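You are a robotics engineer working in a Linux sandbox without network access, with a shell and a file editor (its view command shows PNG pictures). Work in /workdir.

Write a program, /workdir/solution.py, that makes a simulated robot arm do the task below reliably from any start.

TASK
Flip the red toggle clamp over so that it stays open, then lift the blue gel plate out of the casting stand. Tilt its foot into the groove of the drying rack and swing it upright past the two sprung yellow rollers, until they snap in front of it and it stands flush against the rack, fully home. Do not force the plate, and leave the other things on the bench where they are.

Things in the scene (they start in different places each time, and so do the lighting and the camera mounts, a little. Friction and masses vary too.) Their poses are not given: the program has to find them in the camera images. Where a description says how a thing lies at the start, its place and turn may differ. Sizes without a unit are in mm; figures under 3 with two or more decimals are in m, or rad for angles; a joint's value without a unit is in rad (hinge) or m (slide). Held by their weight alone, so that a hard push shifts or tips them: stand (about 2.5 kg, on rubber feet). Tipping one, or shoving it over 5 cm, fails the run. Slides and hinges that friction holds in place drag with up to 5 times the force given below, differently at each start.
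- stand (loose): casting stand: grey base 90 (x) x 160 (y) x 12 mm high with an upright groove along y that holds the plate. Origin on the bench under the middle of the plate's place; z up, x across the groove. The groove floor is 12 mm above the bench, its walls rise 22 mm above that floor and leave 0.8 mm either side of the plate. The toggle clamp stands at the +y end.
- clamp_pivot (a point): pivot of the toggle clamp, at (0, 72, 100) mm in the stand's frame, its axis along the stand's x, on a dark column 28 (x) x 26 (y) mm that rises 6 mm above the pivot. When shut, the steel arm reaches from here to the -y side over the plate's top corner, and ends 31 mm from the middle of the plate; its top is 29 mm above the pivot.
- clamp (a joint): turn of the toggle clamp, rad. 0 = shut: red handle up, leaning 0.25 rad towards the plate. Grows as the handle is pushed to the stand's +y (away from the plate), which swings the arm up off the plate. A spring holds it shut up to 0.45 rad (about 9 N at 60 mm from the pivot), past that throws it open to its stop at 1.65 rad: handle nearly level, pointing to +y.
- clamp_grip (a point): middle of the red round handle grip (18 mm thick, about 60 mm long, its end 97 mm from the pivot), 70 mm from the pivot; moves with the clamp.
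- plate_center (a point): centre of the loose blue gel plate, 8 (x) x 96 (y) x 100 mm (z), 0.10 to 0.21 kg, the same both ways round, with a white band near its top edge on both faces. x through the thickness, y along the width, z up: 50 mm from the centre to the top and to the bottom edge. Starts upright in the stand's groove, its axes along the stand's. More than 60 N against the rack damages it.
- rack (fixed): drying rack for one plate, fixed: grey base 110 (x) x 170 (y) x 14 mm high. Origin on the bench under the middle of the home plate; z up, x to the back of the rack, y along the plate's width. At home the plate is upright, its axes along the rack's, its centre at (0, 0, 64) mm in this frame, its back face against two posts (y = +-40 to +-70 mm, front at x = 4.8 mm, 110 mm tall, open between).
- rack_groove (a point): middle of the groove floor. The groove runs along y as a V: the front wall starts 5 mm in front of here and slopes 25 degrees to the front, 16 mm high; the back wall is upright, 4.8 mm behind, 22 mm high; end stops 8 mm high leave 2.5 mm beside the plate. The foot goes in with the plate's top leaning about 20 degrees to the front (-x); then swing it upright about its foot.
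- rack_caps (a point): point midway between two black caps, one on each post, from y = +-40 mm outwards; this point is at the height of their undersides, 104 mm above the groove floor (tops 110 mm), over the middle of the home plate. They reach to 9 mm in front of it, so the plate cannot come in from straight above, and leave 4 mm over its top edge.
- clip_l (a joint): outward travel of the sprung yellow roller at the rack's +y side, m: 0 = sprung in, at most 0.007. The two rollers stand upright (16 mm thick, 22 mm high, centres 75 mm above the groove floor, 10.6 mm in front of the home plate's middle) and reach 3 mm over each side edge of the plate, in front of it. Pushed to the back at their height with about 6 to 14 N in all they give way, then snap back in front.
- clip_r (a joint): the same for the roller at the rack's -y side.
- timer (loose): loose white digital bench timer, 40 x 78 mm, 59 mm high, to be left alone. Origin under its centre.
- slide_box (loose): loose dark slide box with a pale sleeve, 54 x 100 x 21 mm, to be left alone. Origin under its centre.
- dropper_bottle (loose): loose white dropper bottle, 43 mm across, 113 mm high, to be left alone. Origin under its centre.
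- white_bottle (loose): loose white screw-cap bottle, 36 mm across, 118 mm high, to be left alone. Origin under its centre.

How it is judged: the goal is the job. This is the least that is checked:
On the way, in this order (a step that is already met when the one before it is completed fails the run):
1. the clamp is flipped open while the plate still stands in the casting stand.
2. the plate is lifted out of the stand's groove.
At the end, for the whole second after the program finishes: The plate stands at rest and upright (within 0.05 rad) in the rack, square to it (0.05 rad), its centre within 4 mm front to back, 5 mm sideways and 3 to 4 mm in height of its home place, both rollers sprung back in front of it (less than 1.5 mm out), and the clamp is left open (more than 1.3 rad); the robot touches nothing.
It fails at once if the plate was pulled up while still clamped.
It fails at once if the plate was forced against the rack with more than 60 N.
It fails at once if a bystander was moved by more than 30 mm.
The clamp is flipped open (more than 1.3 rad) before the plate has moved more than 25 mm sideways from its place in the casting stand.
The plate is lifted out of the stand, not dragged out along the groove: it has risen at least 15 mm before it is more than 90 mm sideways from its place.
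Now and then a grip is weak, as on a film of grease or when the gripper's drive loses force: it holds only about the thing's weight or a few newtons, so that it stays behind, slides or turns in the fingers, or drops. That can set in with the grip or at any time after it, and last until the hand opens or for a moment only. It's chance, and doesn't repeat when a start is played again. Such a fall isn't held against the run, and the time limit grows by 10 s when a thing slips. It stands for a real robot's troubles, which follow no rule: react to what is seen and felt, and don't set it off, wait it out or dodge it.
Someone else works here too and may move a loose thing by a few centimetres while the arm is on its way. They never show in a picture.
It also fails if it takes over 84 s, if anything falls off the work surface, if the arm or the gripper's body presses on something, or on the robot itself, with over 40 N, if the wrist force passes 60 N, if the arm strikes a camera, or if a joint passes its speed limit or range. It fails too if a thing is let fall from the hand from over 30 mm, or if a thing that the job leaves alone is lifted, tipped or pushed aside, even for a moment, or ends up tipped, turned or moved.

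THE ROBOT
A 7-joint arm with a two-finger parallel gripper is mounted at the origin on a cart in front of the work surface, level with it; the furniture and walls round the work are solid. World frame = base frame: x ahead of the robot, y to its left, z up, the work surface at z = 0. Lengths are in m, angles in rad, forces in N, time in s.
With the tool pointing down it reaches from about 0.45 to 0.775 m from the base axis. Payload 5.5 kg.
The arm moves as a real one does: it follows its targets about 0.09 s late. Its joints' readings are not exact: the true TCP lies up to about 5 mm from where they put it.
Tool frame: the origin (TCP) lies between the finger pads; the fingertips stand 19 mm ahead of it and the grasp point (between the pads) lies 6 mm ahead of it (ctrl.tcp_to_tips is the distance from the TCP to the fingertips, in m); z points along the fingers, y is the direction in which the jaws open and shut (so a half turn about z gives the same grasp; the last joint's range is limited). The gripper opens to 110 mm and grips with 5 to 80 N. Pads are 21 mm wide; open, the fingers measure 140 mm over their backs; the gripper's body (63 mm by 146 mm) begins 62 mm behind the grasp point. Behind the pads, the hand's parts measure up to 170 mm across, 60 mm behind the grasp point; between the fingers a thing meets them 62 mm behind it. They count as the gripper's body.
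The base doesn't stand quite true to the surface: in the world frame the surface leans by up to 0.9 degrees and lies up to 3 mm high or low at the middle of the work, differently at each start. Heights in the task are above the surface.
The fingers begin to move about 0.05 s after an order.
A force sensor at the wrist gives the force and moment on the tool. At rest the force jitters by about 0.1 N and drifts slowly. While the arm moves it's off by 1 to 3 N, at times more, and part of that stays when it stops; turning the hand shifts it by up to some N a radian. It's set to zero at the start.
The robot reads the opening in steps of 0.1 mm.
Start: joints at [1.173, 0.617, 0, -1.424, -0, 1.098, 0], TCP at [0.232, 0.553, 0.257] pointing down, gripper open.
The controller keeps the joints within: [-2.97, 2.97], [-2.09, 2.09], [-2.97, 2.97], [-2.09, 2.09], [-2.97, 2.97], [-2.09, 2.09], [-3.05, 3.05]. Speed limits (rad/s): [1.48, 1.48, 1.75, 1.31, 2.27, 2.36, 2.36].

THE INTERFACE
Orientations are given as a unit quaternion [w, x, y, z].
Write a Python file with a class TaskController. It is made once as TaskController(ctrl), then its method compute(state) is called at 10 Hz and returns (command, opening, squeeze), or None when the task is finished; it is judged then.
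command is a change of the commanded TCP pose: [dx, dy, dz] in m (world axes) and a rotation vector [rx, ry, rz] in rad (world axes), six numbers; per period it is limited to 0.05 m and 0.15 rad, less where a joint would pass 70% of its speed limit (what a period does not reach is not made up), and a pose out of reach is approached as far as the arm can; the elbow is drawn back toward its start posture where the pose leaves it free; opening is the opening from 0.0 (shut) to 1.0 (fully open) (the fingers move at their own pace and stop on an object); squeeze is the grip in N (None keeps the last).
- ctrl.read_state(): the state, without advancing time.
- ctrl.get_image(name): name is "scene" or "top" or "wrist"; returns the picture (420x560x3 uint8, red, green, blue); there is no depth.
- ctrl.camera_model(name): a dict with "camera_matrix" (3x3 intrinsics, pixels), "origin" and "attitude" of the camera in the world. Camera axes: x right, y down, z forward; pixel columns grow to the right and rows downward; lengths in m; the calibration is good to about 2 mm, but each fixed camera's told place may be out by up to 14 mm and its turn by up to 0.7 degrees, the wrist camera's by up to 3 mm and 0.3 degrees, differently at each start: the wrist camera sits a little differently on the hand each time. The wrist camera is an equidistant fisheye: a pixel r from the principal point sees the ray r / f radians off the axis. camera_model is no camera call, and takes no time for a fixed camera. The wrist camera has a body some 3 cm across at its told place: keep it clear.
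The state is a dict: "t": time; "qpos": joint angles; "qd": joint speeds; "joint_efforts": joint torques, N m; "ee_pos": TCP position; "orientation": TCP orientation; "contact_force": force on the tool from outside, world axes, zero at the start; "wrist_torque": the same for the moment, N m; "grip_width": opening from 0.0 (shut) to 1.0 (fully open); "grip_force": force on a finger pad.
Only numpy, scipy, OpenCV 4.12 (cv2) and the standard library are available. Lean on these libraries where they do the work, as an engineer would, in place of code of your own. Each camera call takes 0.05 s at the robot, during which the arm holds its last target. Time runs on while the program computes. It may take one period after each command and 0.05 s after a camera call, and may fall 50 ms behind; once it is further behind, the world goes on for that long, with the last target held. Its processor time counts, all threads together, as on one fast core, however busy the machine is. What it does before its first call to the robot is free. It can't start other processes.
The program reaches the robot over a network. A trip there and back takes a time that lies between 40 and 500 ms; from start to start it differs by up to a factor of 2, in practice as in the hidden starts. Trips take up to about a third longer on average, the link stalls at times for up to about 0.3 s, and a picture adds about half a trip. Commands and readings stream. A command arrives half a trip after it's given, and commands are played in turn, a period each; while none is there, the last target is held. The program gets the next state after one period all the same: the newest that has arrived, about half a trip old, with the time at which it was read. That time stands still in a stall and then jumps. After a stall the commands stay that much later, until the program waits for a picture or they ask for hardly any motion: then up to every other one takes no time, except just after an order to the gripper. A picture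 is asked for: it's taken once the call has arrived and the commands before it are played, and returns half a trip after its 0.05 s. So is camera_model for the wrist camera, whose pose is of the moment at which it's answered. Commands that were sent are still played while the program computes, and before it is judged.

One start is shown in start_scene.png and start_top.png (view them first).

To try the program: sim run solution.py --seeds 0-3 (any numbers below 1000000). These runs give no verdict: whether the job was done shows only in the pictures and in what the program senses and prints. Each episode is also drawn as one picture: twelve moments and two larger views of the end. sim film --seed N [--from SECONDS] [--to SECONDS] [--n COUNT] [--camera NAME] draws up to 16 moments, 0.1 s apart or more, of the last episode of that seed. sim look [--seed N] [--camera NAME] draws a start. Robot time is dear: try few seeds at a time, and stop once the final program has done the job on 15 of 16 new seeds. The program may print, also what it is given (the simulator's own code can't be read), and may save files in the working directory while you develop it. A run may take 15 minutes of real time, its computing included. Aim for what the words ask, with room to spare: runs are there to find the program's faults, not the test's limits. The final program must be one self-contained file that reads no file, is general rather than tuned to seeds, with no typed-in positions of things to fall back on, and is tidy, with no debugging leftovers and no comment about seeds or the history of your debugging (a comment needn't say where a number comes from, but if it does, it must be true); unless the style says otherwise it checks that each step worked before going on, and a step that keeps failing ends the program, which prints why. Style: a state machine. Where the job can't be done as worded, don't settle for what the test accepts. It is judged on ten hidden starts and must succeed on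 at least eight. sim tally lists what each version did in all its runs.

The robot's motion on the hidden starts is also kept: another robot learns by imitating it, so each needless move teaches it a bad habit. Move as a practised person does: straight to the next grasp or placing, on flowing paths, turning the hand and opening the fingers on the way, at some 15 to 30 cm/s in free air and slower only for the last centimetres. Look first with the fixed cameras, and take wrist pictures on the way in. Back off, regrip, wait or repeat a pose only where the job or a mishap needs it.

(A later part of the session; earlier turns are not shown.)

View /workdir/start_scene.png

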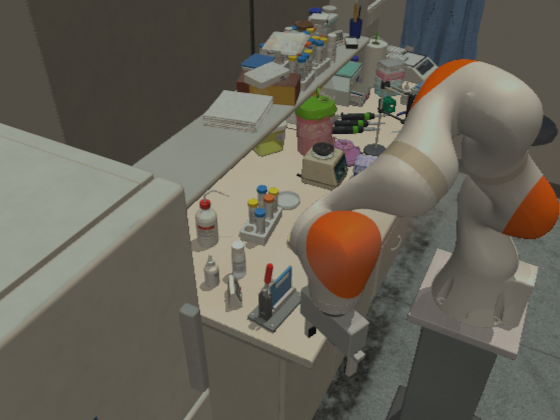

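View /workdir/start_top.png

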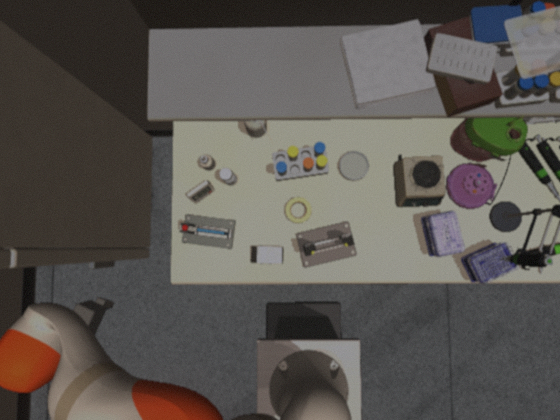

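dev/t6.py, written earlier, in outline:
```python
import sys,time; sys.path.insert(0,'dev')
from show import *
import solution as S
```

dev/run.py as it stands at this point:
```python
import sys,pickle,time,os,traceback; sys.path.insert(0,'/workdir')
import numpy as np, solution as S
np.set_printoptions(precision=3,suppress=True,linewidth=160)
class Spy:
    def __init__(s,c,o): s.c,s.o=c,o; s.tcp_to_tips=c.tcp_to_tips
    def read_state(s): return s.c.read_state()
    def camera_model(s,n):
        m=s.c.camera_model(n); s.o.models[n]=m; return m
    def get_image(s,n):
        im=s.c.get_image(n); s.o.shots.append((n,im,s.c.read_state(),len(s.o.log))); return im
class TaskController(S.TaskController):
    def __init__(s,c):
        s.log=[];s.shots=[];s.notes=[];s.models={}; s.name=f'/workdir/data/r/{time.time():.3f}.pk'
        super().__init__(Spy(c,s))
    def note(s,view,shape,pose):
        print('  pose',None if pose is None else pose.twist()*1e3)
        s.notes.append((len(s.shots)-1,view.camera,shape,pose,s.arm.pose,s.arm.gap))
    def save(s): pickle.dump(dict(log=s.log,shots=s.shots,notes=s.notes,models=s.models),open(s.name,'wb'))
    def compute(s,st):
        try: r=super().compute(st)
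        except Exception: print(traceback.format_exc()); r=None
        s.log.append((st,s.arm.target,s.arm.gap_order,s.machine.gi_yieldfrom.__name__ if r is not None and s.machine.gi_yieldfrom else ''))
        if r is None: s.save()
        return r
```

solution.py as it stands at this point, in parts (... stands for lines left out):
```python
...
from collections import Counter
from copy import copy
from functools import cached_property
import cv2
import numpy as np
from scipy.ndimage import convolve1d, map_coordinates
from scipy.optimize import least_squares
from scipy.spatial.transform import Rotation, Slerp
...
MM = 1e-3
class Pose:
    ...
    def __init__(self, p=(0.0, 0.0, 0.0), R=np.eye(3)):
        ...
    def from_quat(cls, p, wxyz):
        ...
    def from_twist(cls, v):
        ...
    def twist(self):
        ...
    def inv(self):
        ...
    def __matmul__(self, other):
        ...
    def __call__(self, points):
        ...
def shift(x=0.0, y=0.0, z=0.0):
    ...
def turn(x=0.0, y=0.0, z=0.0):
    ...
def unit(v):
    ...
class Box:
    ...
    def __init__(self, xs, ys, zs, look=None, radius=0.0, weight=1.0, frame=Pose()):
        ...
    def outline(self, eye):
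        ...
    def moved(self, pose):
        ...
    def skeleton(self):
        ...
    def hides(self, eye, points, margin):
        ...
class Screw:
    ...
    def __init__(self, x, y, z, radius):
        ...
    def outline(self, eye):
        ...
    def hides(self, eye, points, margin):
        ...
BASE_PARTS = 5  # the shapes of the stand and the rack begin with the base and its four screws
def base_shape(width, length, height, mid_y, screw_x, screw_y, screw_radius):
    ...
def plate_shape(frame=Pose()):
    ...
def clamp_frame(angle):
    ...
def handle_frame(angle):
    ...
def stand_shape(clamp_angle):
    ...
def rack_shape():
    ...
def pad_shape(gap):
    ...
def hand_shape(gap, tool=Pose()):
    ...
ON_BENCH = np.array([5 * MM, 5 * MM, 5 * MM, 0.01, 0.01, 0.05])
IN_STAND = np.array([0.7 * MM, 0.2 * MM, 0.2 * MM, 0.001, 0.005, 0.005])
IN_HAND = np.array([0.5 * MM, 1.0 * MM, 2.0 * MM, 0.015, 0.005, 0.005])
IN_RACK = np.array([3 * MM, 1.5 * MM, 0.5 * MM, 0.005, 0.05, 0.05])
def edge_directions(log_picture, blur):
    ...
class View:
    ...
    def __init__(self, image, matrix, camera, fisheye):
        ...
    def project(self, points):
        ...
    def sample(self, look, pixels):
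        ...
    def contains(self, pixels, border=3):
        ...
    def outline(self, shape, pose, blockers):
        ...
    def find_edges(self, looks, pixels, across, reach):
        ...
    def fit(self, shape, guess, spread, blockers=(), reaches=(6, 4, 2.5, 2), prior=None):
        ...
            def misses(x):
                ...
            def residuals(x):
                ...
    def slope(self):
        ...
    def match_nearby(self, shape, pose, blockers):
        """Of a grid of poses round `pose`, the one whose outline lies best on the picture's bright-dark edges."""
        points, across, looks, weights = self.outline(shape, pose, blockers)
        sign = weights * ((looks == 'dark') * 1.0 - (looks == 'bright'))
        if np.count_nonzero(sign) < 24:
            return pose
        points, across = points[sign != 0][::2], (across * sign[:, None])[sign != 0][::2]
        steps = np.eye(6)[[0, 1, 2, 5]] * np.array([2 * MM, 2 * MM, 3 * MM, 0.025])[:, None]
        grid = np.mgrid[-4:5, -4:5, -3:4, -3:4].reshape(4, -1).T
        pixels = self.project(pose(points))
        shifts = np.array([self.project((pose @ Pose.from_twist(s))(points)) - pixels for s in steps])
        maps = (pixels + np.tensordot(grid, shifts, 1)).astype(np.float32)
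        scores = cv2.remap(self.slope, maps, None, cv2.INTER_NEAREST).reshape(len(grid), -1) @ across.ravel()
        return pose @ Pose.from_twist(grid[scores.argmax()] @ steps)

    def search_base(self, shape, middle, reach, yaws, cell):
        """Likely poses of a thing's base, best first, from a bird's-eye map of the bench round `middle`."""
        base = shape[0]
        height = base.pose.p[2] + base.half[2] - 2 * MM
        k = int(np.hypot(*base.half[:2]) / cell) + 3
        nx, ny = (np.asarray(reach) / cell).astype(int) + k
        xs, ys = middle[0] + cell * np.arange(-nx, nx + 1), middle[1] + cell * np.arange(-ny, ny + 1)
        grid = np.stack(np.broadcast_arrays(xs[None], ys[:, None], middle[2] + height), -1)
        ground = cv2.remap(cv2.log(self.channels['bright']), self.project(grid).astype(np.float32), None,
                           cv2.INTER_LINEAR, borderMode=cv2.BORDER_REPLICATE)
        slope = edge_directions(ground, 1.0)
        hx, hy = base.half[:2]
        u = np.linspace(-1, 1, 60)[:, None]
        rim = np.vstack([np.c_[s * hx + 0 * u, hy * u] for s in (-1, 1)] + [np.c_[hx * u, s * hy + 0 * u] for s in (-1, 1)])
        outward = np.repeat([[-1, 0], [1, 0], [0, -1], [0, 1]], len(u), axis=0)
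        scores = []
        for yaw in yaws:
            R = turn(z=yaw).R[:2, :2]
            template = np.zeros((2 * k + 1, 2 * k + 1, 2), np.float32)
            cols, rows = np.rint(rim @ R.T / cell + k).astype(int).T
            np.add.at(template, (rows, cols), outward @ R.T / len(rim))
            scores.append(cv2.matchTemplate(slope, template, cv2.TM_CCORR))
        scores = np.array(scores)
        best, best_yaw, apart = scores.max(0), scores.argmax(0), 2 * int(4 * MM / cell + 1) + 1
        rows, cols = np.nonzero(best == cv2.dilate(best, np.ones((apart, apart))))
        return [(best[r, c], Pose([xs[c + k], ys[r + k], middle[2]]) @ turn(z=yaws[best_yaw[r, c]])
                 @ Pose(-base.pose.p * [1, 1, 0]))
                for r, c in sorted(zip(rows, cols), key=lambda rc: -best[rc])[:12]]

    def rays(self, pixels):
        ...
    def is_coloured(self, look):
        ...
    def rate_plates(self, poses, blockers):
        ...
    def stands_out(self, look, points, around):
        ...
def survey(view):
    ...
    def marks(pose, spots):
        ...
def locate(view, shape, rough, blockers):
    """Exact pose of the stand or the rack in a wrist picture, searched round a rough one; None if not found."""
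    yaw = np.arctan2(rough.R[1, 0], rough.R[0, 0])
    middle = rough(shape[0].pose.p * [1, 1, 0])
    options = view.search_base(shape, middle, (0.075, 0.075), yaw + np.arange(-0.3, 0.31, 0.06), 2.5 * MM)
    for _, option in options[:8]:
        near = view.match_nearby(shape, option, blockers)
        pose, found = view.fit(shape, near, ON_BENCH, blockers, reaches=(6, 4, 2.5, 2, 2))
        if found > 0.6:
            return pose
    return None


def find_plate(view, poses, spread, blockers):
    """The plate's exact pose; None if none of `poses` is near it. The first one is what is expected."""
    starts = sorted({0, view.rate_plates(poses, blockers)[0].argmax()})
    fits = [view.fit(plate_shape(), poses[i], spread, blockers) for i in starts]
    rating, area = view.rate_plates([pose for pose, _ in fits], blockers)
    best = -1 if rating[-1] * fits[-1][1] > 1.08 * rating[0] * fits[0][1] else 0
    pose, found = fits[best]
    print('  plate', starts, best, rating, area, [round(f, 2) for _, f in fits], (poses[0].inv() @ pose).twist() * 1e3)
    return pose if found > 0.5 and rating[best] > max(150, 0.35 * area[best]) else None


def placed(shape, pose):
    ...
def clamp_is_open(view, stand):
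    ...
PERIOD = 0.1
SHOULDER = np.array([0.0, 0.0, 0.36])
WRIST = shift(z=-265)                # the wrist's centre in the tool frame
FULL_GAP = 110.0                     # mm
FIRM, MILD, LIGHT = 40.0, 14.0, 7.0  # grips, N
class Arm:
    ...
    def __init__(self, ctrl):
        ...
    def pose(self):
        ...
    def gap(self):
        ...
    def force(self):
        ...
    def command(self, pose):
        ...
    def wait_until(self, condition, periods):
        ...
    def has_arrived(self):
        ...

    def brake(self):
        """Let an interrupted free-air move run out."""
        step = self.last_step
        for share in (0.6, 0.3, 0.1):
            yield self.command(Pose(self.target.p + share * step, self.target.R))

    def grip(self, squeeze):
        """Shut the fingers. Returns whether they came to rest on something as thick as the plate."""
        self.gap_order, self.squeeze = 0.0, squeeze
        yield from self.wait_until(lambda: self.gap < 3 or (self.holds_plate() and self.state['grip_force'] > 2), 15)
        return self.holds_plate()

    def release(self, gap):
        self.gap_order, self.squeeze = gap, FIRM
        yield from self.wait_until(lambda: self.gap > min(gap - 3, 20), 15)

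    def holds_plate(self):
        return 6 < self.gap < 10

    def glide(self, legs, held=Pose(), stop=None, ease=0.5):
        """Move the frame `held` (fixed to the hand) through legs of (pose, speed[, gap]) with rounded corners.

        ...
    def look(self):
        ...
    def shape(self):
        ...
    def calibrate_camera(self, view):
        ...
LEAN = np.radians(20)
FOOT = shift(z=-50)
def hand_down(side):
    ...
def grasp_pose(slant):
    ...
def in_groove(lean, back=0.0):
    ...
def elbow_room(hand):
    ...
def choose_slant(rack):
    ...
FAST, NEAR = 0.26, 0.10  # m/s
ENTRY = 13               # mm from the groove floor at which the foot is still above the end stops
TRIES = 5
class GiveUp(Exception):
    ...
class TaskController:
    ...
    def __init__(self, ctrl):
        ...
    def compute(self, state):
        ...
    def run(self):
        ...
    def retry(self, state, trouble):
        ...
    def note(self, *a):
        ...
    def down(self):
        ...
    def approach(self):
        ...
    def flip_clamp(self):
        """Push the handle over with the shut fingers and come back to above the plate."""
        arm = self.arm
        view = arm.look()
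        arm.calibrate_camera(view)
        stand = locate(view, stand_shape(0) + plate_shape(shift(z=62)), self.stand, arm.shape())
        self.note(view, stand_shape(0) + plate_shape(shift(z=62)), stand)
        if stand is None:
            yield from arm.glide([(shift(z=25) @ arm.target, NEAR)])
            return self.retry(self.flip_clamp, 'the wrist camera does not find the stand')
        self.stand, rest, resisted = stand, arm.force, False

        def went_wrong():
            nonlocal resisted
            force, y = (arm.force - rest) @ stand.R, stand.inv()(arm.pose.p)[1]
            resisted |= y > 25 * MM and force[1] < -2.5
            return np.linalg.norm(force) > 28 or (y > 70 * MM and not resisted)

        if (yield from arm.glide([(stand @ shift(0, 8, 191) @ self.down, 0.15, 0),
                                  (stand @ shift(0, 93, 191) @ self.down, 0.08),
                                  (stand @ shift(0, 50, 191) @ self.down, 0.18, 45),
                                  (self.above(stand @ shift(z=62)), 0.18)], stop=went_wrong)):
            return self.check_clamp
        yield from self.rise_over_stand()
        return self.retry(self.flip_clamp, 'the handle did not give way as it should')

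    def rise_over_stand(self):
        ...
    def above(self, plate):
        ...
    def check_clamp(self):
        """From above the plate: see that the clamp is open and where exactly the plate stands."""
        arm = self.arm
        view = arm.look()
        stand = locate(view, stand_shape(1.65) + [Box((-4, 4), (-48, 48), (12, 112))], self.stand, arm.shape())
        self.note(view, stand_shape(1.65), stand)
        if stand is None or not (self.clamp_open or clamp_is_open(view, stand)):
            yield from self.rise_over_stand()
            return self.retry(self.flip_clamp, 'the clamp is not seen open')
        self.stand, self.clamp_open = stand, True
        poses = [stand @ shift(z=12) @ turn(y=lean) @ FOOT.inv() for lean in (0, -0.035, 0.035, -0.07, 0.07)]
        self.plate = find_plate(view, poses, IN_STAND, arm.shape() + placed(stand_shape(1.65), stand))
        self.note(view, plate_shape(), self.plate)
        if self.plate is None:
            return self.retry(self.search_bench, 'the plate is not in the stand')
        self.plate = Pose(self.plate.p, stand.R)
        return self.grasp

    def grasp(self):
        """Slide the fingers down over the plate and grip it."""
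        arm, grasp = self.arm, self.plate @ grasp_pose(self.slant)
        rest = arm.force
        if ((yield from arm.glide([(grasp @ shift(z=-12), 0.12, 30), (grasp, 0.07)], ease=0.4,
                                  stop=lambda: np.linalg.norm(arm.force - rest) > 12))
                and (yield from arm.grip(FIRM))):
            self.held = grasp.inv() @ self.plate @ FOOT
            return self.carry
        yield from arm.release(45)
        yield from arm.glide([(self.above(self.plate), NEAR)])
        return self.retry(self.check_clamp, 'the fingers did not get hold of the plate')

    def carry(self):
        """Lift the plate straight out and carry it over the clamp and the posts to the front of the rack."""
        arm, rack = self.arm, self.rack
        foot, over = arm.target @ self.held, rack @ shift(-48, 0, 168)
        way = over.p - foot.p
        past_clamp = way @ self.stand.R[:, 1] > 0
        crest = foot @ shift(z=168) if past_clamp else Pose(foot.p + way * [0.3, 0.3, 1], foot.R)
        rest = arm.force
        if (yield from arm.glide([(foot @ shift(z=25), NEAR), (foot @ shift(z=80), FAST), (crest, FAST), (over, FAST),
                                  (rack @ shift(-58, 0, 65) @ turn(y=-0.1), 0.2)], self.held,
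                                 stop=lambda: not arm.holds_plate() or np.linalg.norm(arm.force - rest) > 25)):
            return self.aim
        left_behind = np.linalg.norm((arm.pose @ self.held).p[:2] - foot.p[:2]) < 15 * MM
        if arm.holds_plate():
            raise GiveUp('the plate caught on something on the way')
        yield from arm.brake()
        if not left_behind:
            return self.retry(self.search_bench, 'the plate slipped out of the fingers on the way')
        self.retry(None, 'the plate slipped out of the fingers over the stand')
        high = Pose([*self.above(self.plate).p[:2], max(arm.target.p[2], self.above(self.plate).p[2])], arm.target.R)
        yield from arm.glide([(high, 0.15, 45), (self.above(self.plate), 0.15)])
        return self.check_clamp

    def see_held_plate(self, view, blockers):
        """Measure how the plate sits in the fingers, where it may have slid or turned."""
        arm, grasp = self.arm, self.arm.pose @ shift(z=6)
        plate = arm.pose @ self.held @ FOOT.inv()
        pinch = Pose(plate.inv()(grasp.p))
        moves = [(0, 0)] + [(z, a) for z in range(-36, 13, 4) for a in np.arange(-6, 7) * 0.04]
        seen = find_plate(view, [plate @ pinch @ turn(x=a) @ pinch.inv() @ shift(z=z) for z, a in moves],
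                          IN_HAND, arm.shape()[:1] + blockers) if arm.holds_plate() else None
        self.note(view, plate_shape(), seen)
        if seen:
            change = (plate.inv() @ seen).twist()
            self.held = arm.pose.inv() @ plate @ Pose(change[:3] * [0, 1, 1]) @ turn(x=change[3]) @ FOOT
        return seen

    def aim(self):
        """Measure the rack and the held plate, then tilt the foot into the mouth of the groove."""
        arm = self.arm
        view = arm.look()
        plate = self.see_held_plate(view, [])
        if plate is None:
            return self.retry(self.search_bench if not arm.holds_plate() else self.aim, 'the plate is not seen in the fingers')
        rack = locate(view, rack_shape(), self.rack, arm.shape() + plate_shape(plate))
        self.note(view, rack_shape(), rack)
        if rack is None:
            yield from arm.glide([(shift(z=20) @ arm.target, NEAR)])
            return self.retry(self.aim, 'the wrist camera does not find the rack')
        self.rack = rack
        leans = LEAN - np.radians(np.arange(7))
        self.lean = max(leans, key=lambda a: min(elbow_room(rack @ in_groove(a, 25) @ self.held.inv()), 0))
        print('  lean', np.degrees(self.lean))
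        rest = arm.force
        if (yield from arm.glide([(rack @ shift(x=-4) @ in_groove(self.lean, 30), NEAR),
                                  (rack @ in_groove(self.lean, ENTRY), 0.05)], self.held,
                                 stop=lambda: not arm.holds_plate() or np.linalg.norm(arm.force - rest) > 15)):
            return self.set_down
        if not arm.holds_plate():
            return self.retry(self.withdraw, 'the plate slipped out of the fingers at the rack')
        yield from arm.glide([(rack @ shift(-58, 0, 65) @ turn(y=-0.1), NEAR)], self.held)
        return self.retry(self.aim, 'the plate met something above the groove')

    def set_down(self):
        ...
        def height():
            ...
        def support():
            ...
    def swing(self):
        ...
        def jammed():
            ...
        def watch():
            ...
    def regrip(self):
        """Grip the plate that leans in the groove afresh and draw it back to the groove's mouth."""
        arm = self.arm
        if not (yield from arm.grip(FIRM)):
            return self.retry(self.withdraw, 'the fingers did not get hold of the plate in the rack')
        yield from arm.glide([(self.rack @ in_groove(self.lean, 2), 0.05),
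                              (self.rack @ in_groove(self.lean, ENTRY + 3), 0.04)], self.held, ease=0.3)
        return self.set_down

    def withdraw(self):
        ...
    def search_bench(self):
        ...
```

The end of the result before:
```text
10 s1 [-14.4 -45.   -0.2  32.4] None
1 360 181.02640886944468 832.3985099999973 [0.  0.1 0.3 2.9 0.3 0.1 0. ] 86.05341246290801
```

```bash
cd /workdir; python3 - <<'E'
import sys; sys.path.insert(0,'dev')
from t6 import *
import cProfile,pstats
C={(c[0],c[1]):c for c in cases()}
_,_,v,sh,true,bl=C[10,'s1']; e=np.array([-14.4,-45,0,32.4])*1e-3; yaw=np.arctan2(true.R[1,0],true.R[0,0])
rough=Pose([true.p[0]+e[0],true.p[1]+e[1],0])@turn(z=yaw+e[3]); print(true.twist()*1e3)
for sc,o in v.search_base(sh,rough(sh[0].pose.p*[1,1,0]),(.075,.075),yaw+e[3]+np.arange(-.3,.31,.06),2.5e-3)[:5]:
    q=v.match_nearby(sh,o,bl); p,f=v.fit(sh,q,ON_BENCH,bl); print(round(sc*100),(true.inv()@o).twist()*1e3,(true.inv()@q).twist()*1e3,(true.inv()@p).twist()*1e3,round(f,2))
pr=cProfile.Profile(); pr.enable()
for c in list(C.values())[:10]: locate(c[2],c[3],c[4],c[5])
pr.disable(); pstats.Stats(pr).sort_stats('tottime').print_stats(8)
E
```

```text
[ 535.   258.9    4.    -6.3   18.4 -229.5]
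35 [ -0.1  -7.7  -4.1   8.1 -17.6  32.3] [  1.6   0.3  -1.    8.5 -17.4 -17.7] [ 0.   0.   0.  -0.1 -0.   0. ] 0.99
27 [  0.4  23.2  -3.8   8.1 -17.6  32.3] [  0.2  23.1   5.2   8.5 -17.4 -17.7] [-0.  20.4  0.2  3.8 -8.4 -3.6] 0.25
25 [-24.   22.5  -4.3   7.5 -17.9  92.3] [-25.2  14.4 -10.4   7.5 -17.9  92.3] [-24.8  12.5 -12.    7.2 -16.4  81.8] 0.2
25 [ 14.1  -6.7  -3.9   8.6 -17.4 -27.7] [ 14.4   1.3  -9.8   8.8 -17.3 -52.7] [ 13.9  -1.6 -12.2  10.3 -16.5 -67.8] 0.17
25 [-22.1  -7.9  -4.5   7.5 -17.9  92.3] [-25.4 -14.2 -10.6   8.  -17.7  42.3] [-24.3  -8.5  -7.3   3.3 -16.8  37.1] 0.32
         246976 function calls (246794 primitive calls) in 0.592 seconds

   Ordered by: internal time
   List reduced from 270 to 8 due to restriction <8>

   ncalls  tottime  percall  cumtime  percall filename:lineno(function)
      110    0.161    0.001    0.161    0.001 {matchTemplate}
     1647    0.031    0.000    0.031    0.000 /workdir/solution.py:199(project)
     5081    0.030    0.000    0.030    0.000 {method 'reduce' of 'numpy.ufunc' objects}
       11    0.029    0.003    0.101    0.009 /workdir/solution.py:283(match_nearby)
      270    0.024    0.000    0.059    0.000 /workdir/solution.py:68(outline)
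     5772    0.019    0.000    0.020    0.000 /workdir/solution.py:41(__call__)
      220    0.015    0.000    0.015    0.000 {built-in method scipy.ndimage._nd_image.geometric_transform}
      786    0.014    0.000    0.042    0.000 /workdir/solution.py:95(hides)
```

```bash
cd /workdir; python3 - <<'E'
s=open('solution.py').read()
def rep(a,b):
    global s
    assert a in s,a
    s=s.replace(a,b)
def between(a,b,new):
    global s
    i=s.index(a); j=s.index(b,i); s=s[:i]+new+s[j:]
between("        maps = (pixels +","    def search_base",'''        maps = pixels.astype(np.float32) + np.einsum('gs,spk->gpk', grid.astype(np.float32), shifts.astype(np.float32))
        scores = np.einsum('gpk,pk->g', cv2.remap(self.slope, maps, None, cv2.INTER_NEAREST), across)
        return pose @ Pose.from_twist(grid[scores.argmax()] @ steps)

''')
between("    yaw = np.arctan2(rough","def find_plate",'''    def options():
        yield rough
        yaws = np.arctan2(rough.R[1, 0], rough.R[0, 0]) + np.arange(-0.3, 0.31, 0.06)
        for _, option in view.search_base(shape, rough(shape[0].pose.p * [1, 1, 0]), (0.075, 0.075), yaws, 2.5 * MM)[:8]:
            yield option

    for start in options():
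        pose, found = view.fit(shape, view.match_nearby(shape, start, blockers), ON_BENCH, blockers)
        if found > 0.55:
            pose, found = view.fit(shape, pose, ON_BENCH, blockers, reaches=(3, 2))
            if found > 0.68:
                return pose
    return None


''')
between("    def grip(self","    def release",'''    def grip(self):
        """Shut the fingers, afresh if they lack force. Returns whether they hold the plate firmly."""
        for _ in range(3):
            self.gap_order, self.squeeze = 0.0, FIRM
            yield from self.wait_until(lambda: self.gap < 10, 15)
            if (yield from self.wait_until(self.holds_firmly, 3)) or not self.holds_plate():
                break
            yield from self.release(24)
        return self.holds_firmly()

''')
rep("        return 6 < self.gap < 10\n","        return 6 < self.gap < 10\n\n    def holds_firmly(self):\n        return self.holds_plate() and self.state['grip_force'] > 0.5 * FIRM\n")
rep("arm.grip(FIRM)","arm.grip()")
between("        rest = arm.force\n        if (yield from arm.glide([(foot @","    def see_held_plate",'''        rest = arm.force

        def lifted():
            return np.linalg.norm((arm.target @ self.held).p - foot.p) / MM

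        def caught():
            return np.linalg.norm(arm.force - rest) > 25

        if (yield from arm.glide([(foot @ shift(z=25), NEAR), (foot @ shift(z=80), FAST), (crest, FAST), (over, FAST),
                                  (rack @ VIEWPOINT, 0.2)], self.held,
                                 stop=lambda: caught() or not (arm.holds_firmly() if lifted() < 45 else arm.holds_plate()))):
            return self.aim
        if caught():
            raise GiveUp('the plate caught on something on the way')
        left_behind = np.linalg.norm((arm.pose @ self.held).p[:2] - foot.p[:2]) < 15 * MM
        yield from arm.brake()
        if arm.holds_plate():
            return self.retry(self.put_back, 'the grip lost its force')
        if not left_behind:
            return self.retry(self.search_bench, 'the plate slipped out of the fingers on the way')
        above = self.above(self.plate)
        high = Pose([*above.p[:2], max(arm.target.p[2], above.p[2])], above.R)
        yield from arm.glide([(high, 0.15, 45), (above, 0.15)])
        return self.retry(self.check_clamp, 'the plate slipped out of the fingers over the stand')

    def put_back(self):
        """Lower the weakly held plate into the stand again and take a fresh grip."""
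        arm, grasp = self.arm, self.plate @ grasp_pose(self.slant)
        arm.squeeze = LIGHT
        yield from arm.glide([(grasp, 0.06)], stop=lambda: not arm.holds_plate(), ease=0.3)
        if arm.holds_plate():
            yield from arm.release(24)
            if (yield from arm.grip()):
                return self.carry
        yield from arm.glide([(shift(z=25) @ arm.target, NEAR), (self.above(self.plate), NEAR, 45)])
        return self.check_clamp

''')
rep("rack @ shift(-58, 0, 65) @ turn(y=-0.1)","rack @ VIEWPOINT")
rep("TRIES = 5\n","VIEWPOINT = shift(-58, 0, 65) @ turn(y=-0.1)  # the foot, in the rack's frame, for the first picture of the rack\nTRIES = 5\n")
rep("        self.stand, rest, resisted = stand, arm.force, False\n","""        self.stand, rest, resisted = stand, arm.force, False
        if clamp_is_open(view, stand):
            yield from arm.glide([(self.above(stand @ shift(z=62)), 0.15, 45)])
            return self.check_clamp
""")
rep('''        if stand is None or not (self.clamp_open or clamp_is_open(view, stand)):''','''        if stand is None:
            yield from arm.glide([(shift(z=15) @ arm.target, NEAR)])
            return self.retry(self.check_clamp, 'the wrist camera does not find the stand')
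        if not (self.clamp_open or clamp_is_open(view, stand)):''')
open('solution.py','w').write(s)
E
python3 dev/t6.py 8; sim run dev/run.py --seeds 12-17 | grep -v -e drawn -e 'plate \[' -e '^    [a-z_]* [0-9.]*$'
```

```text
0 240 64.26511206666665 101.85811899999919 [0.  0.1 0.3 3.4 0.5 0.2 0. ] 85.31157270029674
seed 12: ran (20.18 s, 0.65 s of it while the program computed)
  peaks (forces smoothed over 0.04 s; joint_speed as a share of its limit): {'wrist_N': 12.72, 'joint_speed': 0.49}
  printed:
      slant 20.0 [ 0.451 -0.23   0.     0.     0.    -0.2  ] [ 0.439  0.144  0.     0.     0.    -0.25 ]
      pose [ 455.144 -243.252    4.42     1.92   -12.806 -169.73 ]
      clamp red 7 0
      pose [ 454.774 -242.564    3.702  -10.364   -7.31  -171.755]
      clamp red 7 7
      pose [ 454.618 -241.982   65.773  -10.325   -6.695 -172.601]
      pose [ 377.763  158.561  115.362  -14.844  -95.716 -252.538]
      pose [ 437.933  137.968   -1.103   -4.913   -9.031 -210.647]
      lean 20.0
      pose [ 416.441  142.701   72.995  -40.683 -354.884 -208.922]
      pose [ 437.405  137.369   -0.622   -9.194   -6.584 -211.28 ]
      touch 0.4973953406691295 13.68924165907093
      home [ 2.655 -1.487 -1.226]
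      pose [ 437.767  137.073    0.301   -4.85    -6.848 -210.307]
      pose [ 437.422  137.413   64.3     -4.465   -3.252 -213.707]
      top [0.077 0.403]
    Done: the plate is home and the clamp is open.
seed 13: ran (20.08 s, 0.66 s of it while the program computed)
  peaks (forces smoothed over 0.04 s; joint_speed as a share of its limit): {'wrist_N': 13.83, 'joint_speed': 0.44}
  printed:
      slant 0.0 [ 0.487 -0.128  0.     0.     0.    -0.15 ] [ 0.544  0.219  0.     0.     0.    -0.3  ]
      pose [ 479.061 -134.735    1.489   11.609    1.438 -119.664]
      clamp red 7 0
      pose [ 478.467 -134.196    1.423    9.254    1.937 -120.693]
      clamp red 7 7
      pose [ 478.737 -134.835   63.418    9.16    -0.085 -123.609]
      pose [ 483.559  237.013  115.1    -19.231  -99.324 -301.231]
      pose [ 530.559  213.965    1.497    4.125    0.059 -276.994]
      lean 20.0
      pose [ 509.798  219.464   76.066  -43.598 -347.649 -275.617]
      pose [ 529.637  213.417    1.781   -0.006    2.249 -275.567]
      touch 0.41590964958856946 13.647707815272996
      home [ 4.993 -0.552 -1.444]
      pose [ 530.208  213.181    2.279    6.865    0.342 -275.024]
      pose [ 530.564  212.633   66.276    7.624    5.859 -279.681]
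      top [0.462 0.911]
    Done: the plate is home and the clamp is open.
seed 14: ran (19.43 s, 0.61 s of it while the program computed)
  peaks (forces smoothed over 0.04 s; joint_speed as a share of its limit): {'wrist_N': 14.88, 'joint_speed': 0.45}
  printed:
      slant 5.0 [ 0.455 -0.086  0.     0.     0.     0.25 ] [0.466 0.258 0.    0.    0.    0.15 ]
      pose [458.136 -95.928   0.929  -1.063  -7.406 239.826]
      clamp red 7 0
      pose [457.872 -95.542   1.099  -3.496  -6.491 237.811]
      clamp red 7 7
      pose [457.51  -95.298  63.048  -3.663  -5.295 238.859]
      pose [403.625 249.011 113.922   7.537 -99.058 150.019]
      pose [467.32  249.223  -1.678  -5.432 -10.556 152.783]
      lean 20.0
      pose [ 445.155  246.301   72.676   19.693 -358.618  152.146]
      pose [466.793 248.503  -1.294  -8.509  -8.104 151.554]
      touch -0.640426672864236 2.012429297648815
      home [ 3.065 -0.268 -1.73 ]
      pose [467.168 248.139  -0.648  -4.046  -7.571 152.022]
      pose [466.818 248.385  63.349  -4.174  -5.526 144.293]
      top [-0.114  0.628]
    Done: the plate is home and the clamp is open.
seed 15: ran (20.44 s, 0.58 s of it while the program computed)
  peaks (forces smoothed over 0.04 s; joint_speed as a share of its limit): {'wrist_N': 13.43, 'joint_speed': 0.69}
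  printed:
      slant -35.0 [ 0.495  0.304  0.     0.     0.    -0.25 ] [ 0.487 -0.072  0.     0.     0.    -0.1  ]
      pose [ 495.553  301.577    2.012   11.665   -3.67  -257.969]
      clamp blue 7 0
      pose [ 495.945  300.97     2.106   17.302  -16.56  -256.381]
      clamp blue 7 7
      pose [ 494.804  300.006   64.013   17.204  -16.867 -256.466]
      pose [ 424.353  -65.166  113.816   -7.367 -100.67  -101.516]
      pose [493.065 -76.577  -3.676  12.    -19.589 -75.059]
      lean 20.0
      pose [ 470.055  -75.675   70.312   -1.312 -368.81   -77.108]
      pose [492.209 -77.22   -3.546  10.739 -17.439 -74.142]
      touch -0.6892139655620827 14.521298121843586
      home [ 3.726  0.395 -1.786]
      pose [492.028 -77.358  -3.09   15.908 -15.834 -75.278]
      pose [491.992 -77.247  60.72   15.229 -20.12  -77.939]
      top [0.584 0.836]
    Done: the plate is home and the clamp is open.
seed 16: ran (20.82 s, 0.72 s of it while the program computed)
  peaks (forces smoothed over 0.04 s; joint_speed as a share of its limit): {'wrist_N': 12.91, 'joint_speed': 0.42}
  printed:
      slant 0.0 [ 0.536 -0.149  0.     0.     0.    -0.1  ] [0.529 0.216 0.    0.    0.    0.2  ]
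      pose [ 548.306 -135.974    6.305   -1.315   -3.606  -68.579]
      clamp red 7 0
      pose [ 548.021 -135.503    5.353   -4.145   -2.853  -68.771]
      clamp red 7 7
      pose [ 548.046 -135.402   67.423   -4.201   -6.531  -72.443]
      pose [ 467.359  202.925  115.027    6.783 -100.644  198.942]
      pose [537.2   232.832   2.389  -6.883  -5.779 234.456]
      lean 20.0
      pose [ 515.807  228.302   76.836   34.06  -354.022  232.194]
      pose [537.334 232.026   2.894 -11.345  -6.888 232.049]
      touch 0.017198338014112746 15.578929494778285
      home [ 2.808  0.94  -1.859]
      pose [537.5   231.605   3.232  -7.052  -3.391 234.372]
      pose [537.66  232.128  67.23   -7.744   2.508 231.88 ]
      top [0.617 0.855]
    Done: the plate is home and the clamp is open.
seed 17: ran (20.22 s, 0.86 s of it while the program computed)
  peaks (forces smoothed over 0.04 s; joint_speed as a share of its limit): {'wrist_N': 14.24, 'joint_speed': 0.65}
  printed:
      slant -35.0 [ 0.458  0.22   0.     0.     0.    -0.1  ] [ 0.418 -0.117  0.     0.     0.     0.05 ]
      pose [474.794 216.229   4.174  20.76   -5.18  -63.545]
      clamp blue 7 0
      pose [475.196 215.912   4.109  13.675 -12.054 -60.958]
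      clamp blue 7 5
      pose [474.439 215.072  66.058  13.615 -12.502 -60.269]
      pose [ 354.979 -120.55   113.987   -0.922  -98.036   49.838]
      pose [ 435.007 -125.776   -1.151    8.656  -15.419   85.42 ]
      lean 20.0
      pose [ 412.24  -128.425   72.952   23.206 -361.73    82.947]
      pose [ 434.45  -126.626   -1.032    6.822  -14.187   85.473]
      touch -0.7889110417674261 14.869143523369374
      home [ 4.476  1.244 -0.25 ]
      pose [ 434.218 -126.758   -0.865   11.288  -12.632   85.945]
      pose [ 433.623 -126.46    63.204   11.464  -12.762   86.114]
      top [0.273 0.257]
    Done: the plate is home and the clamp is open.
6 run
```

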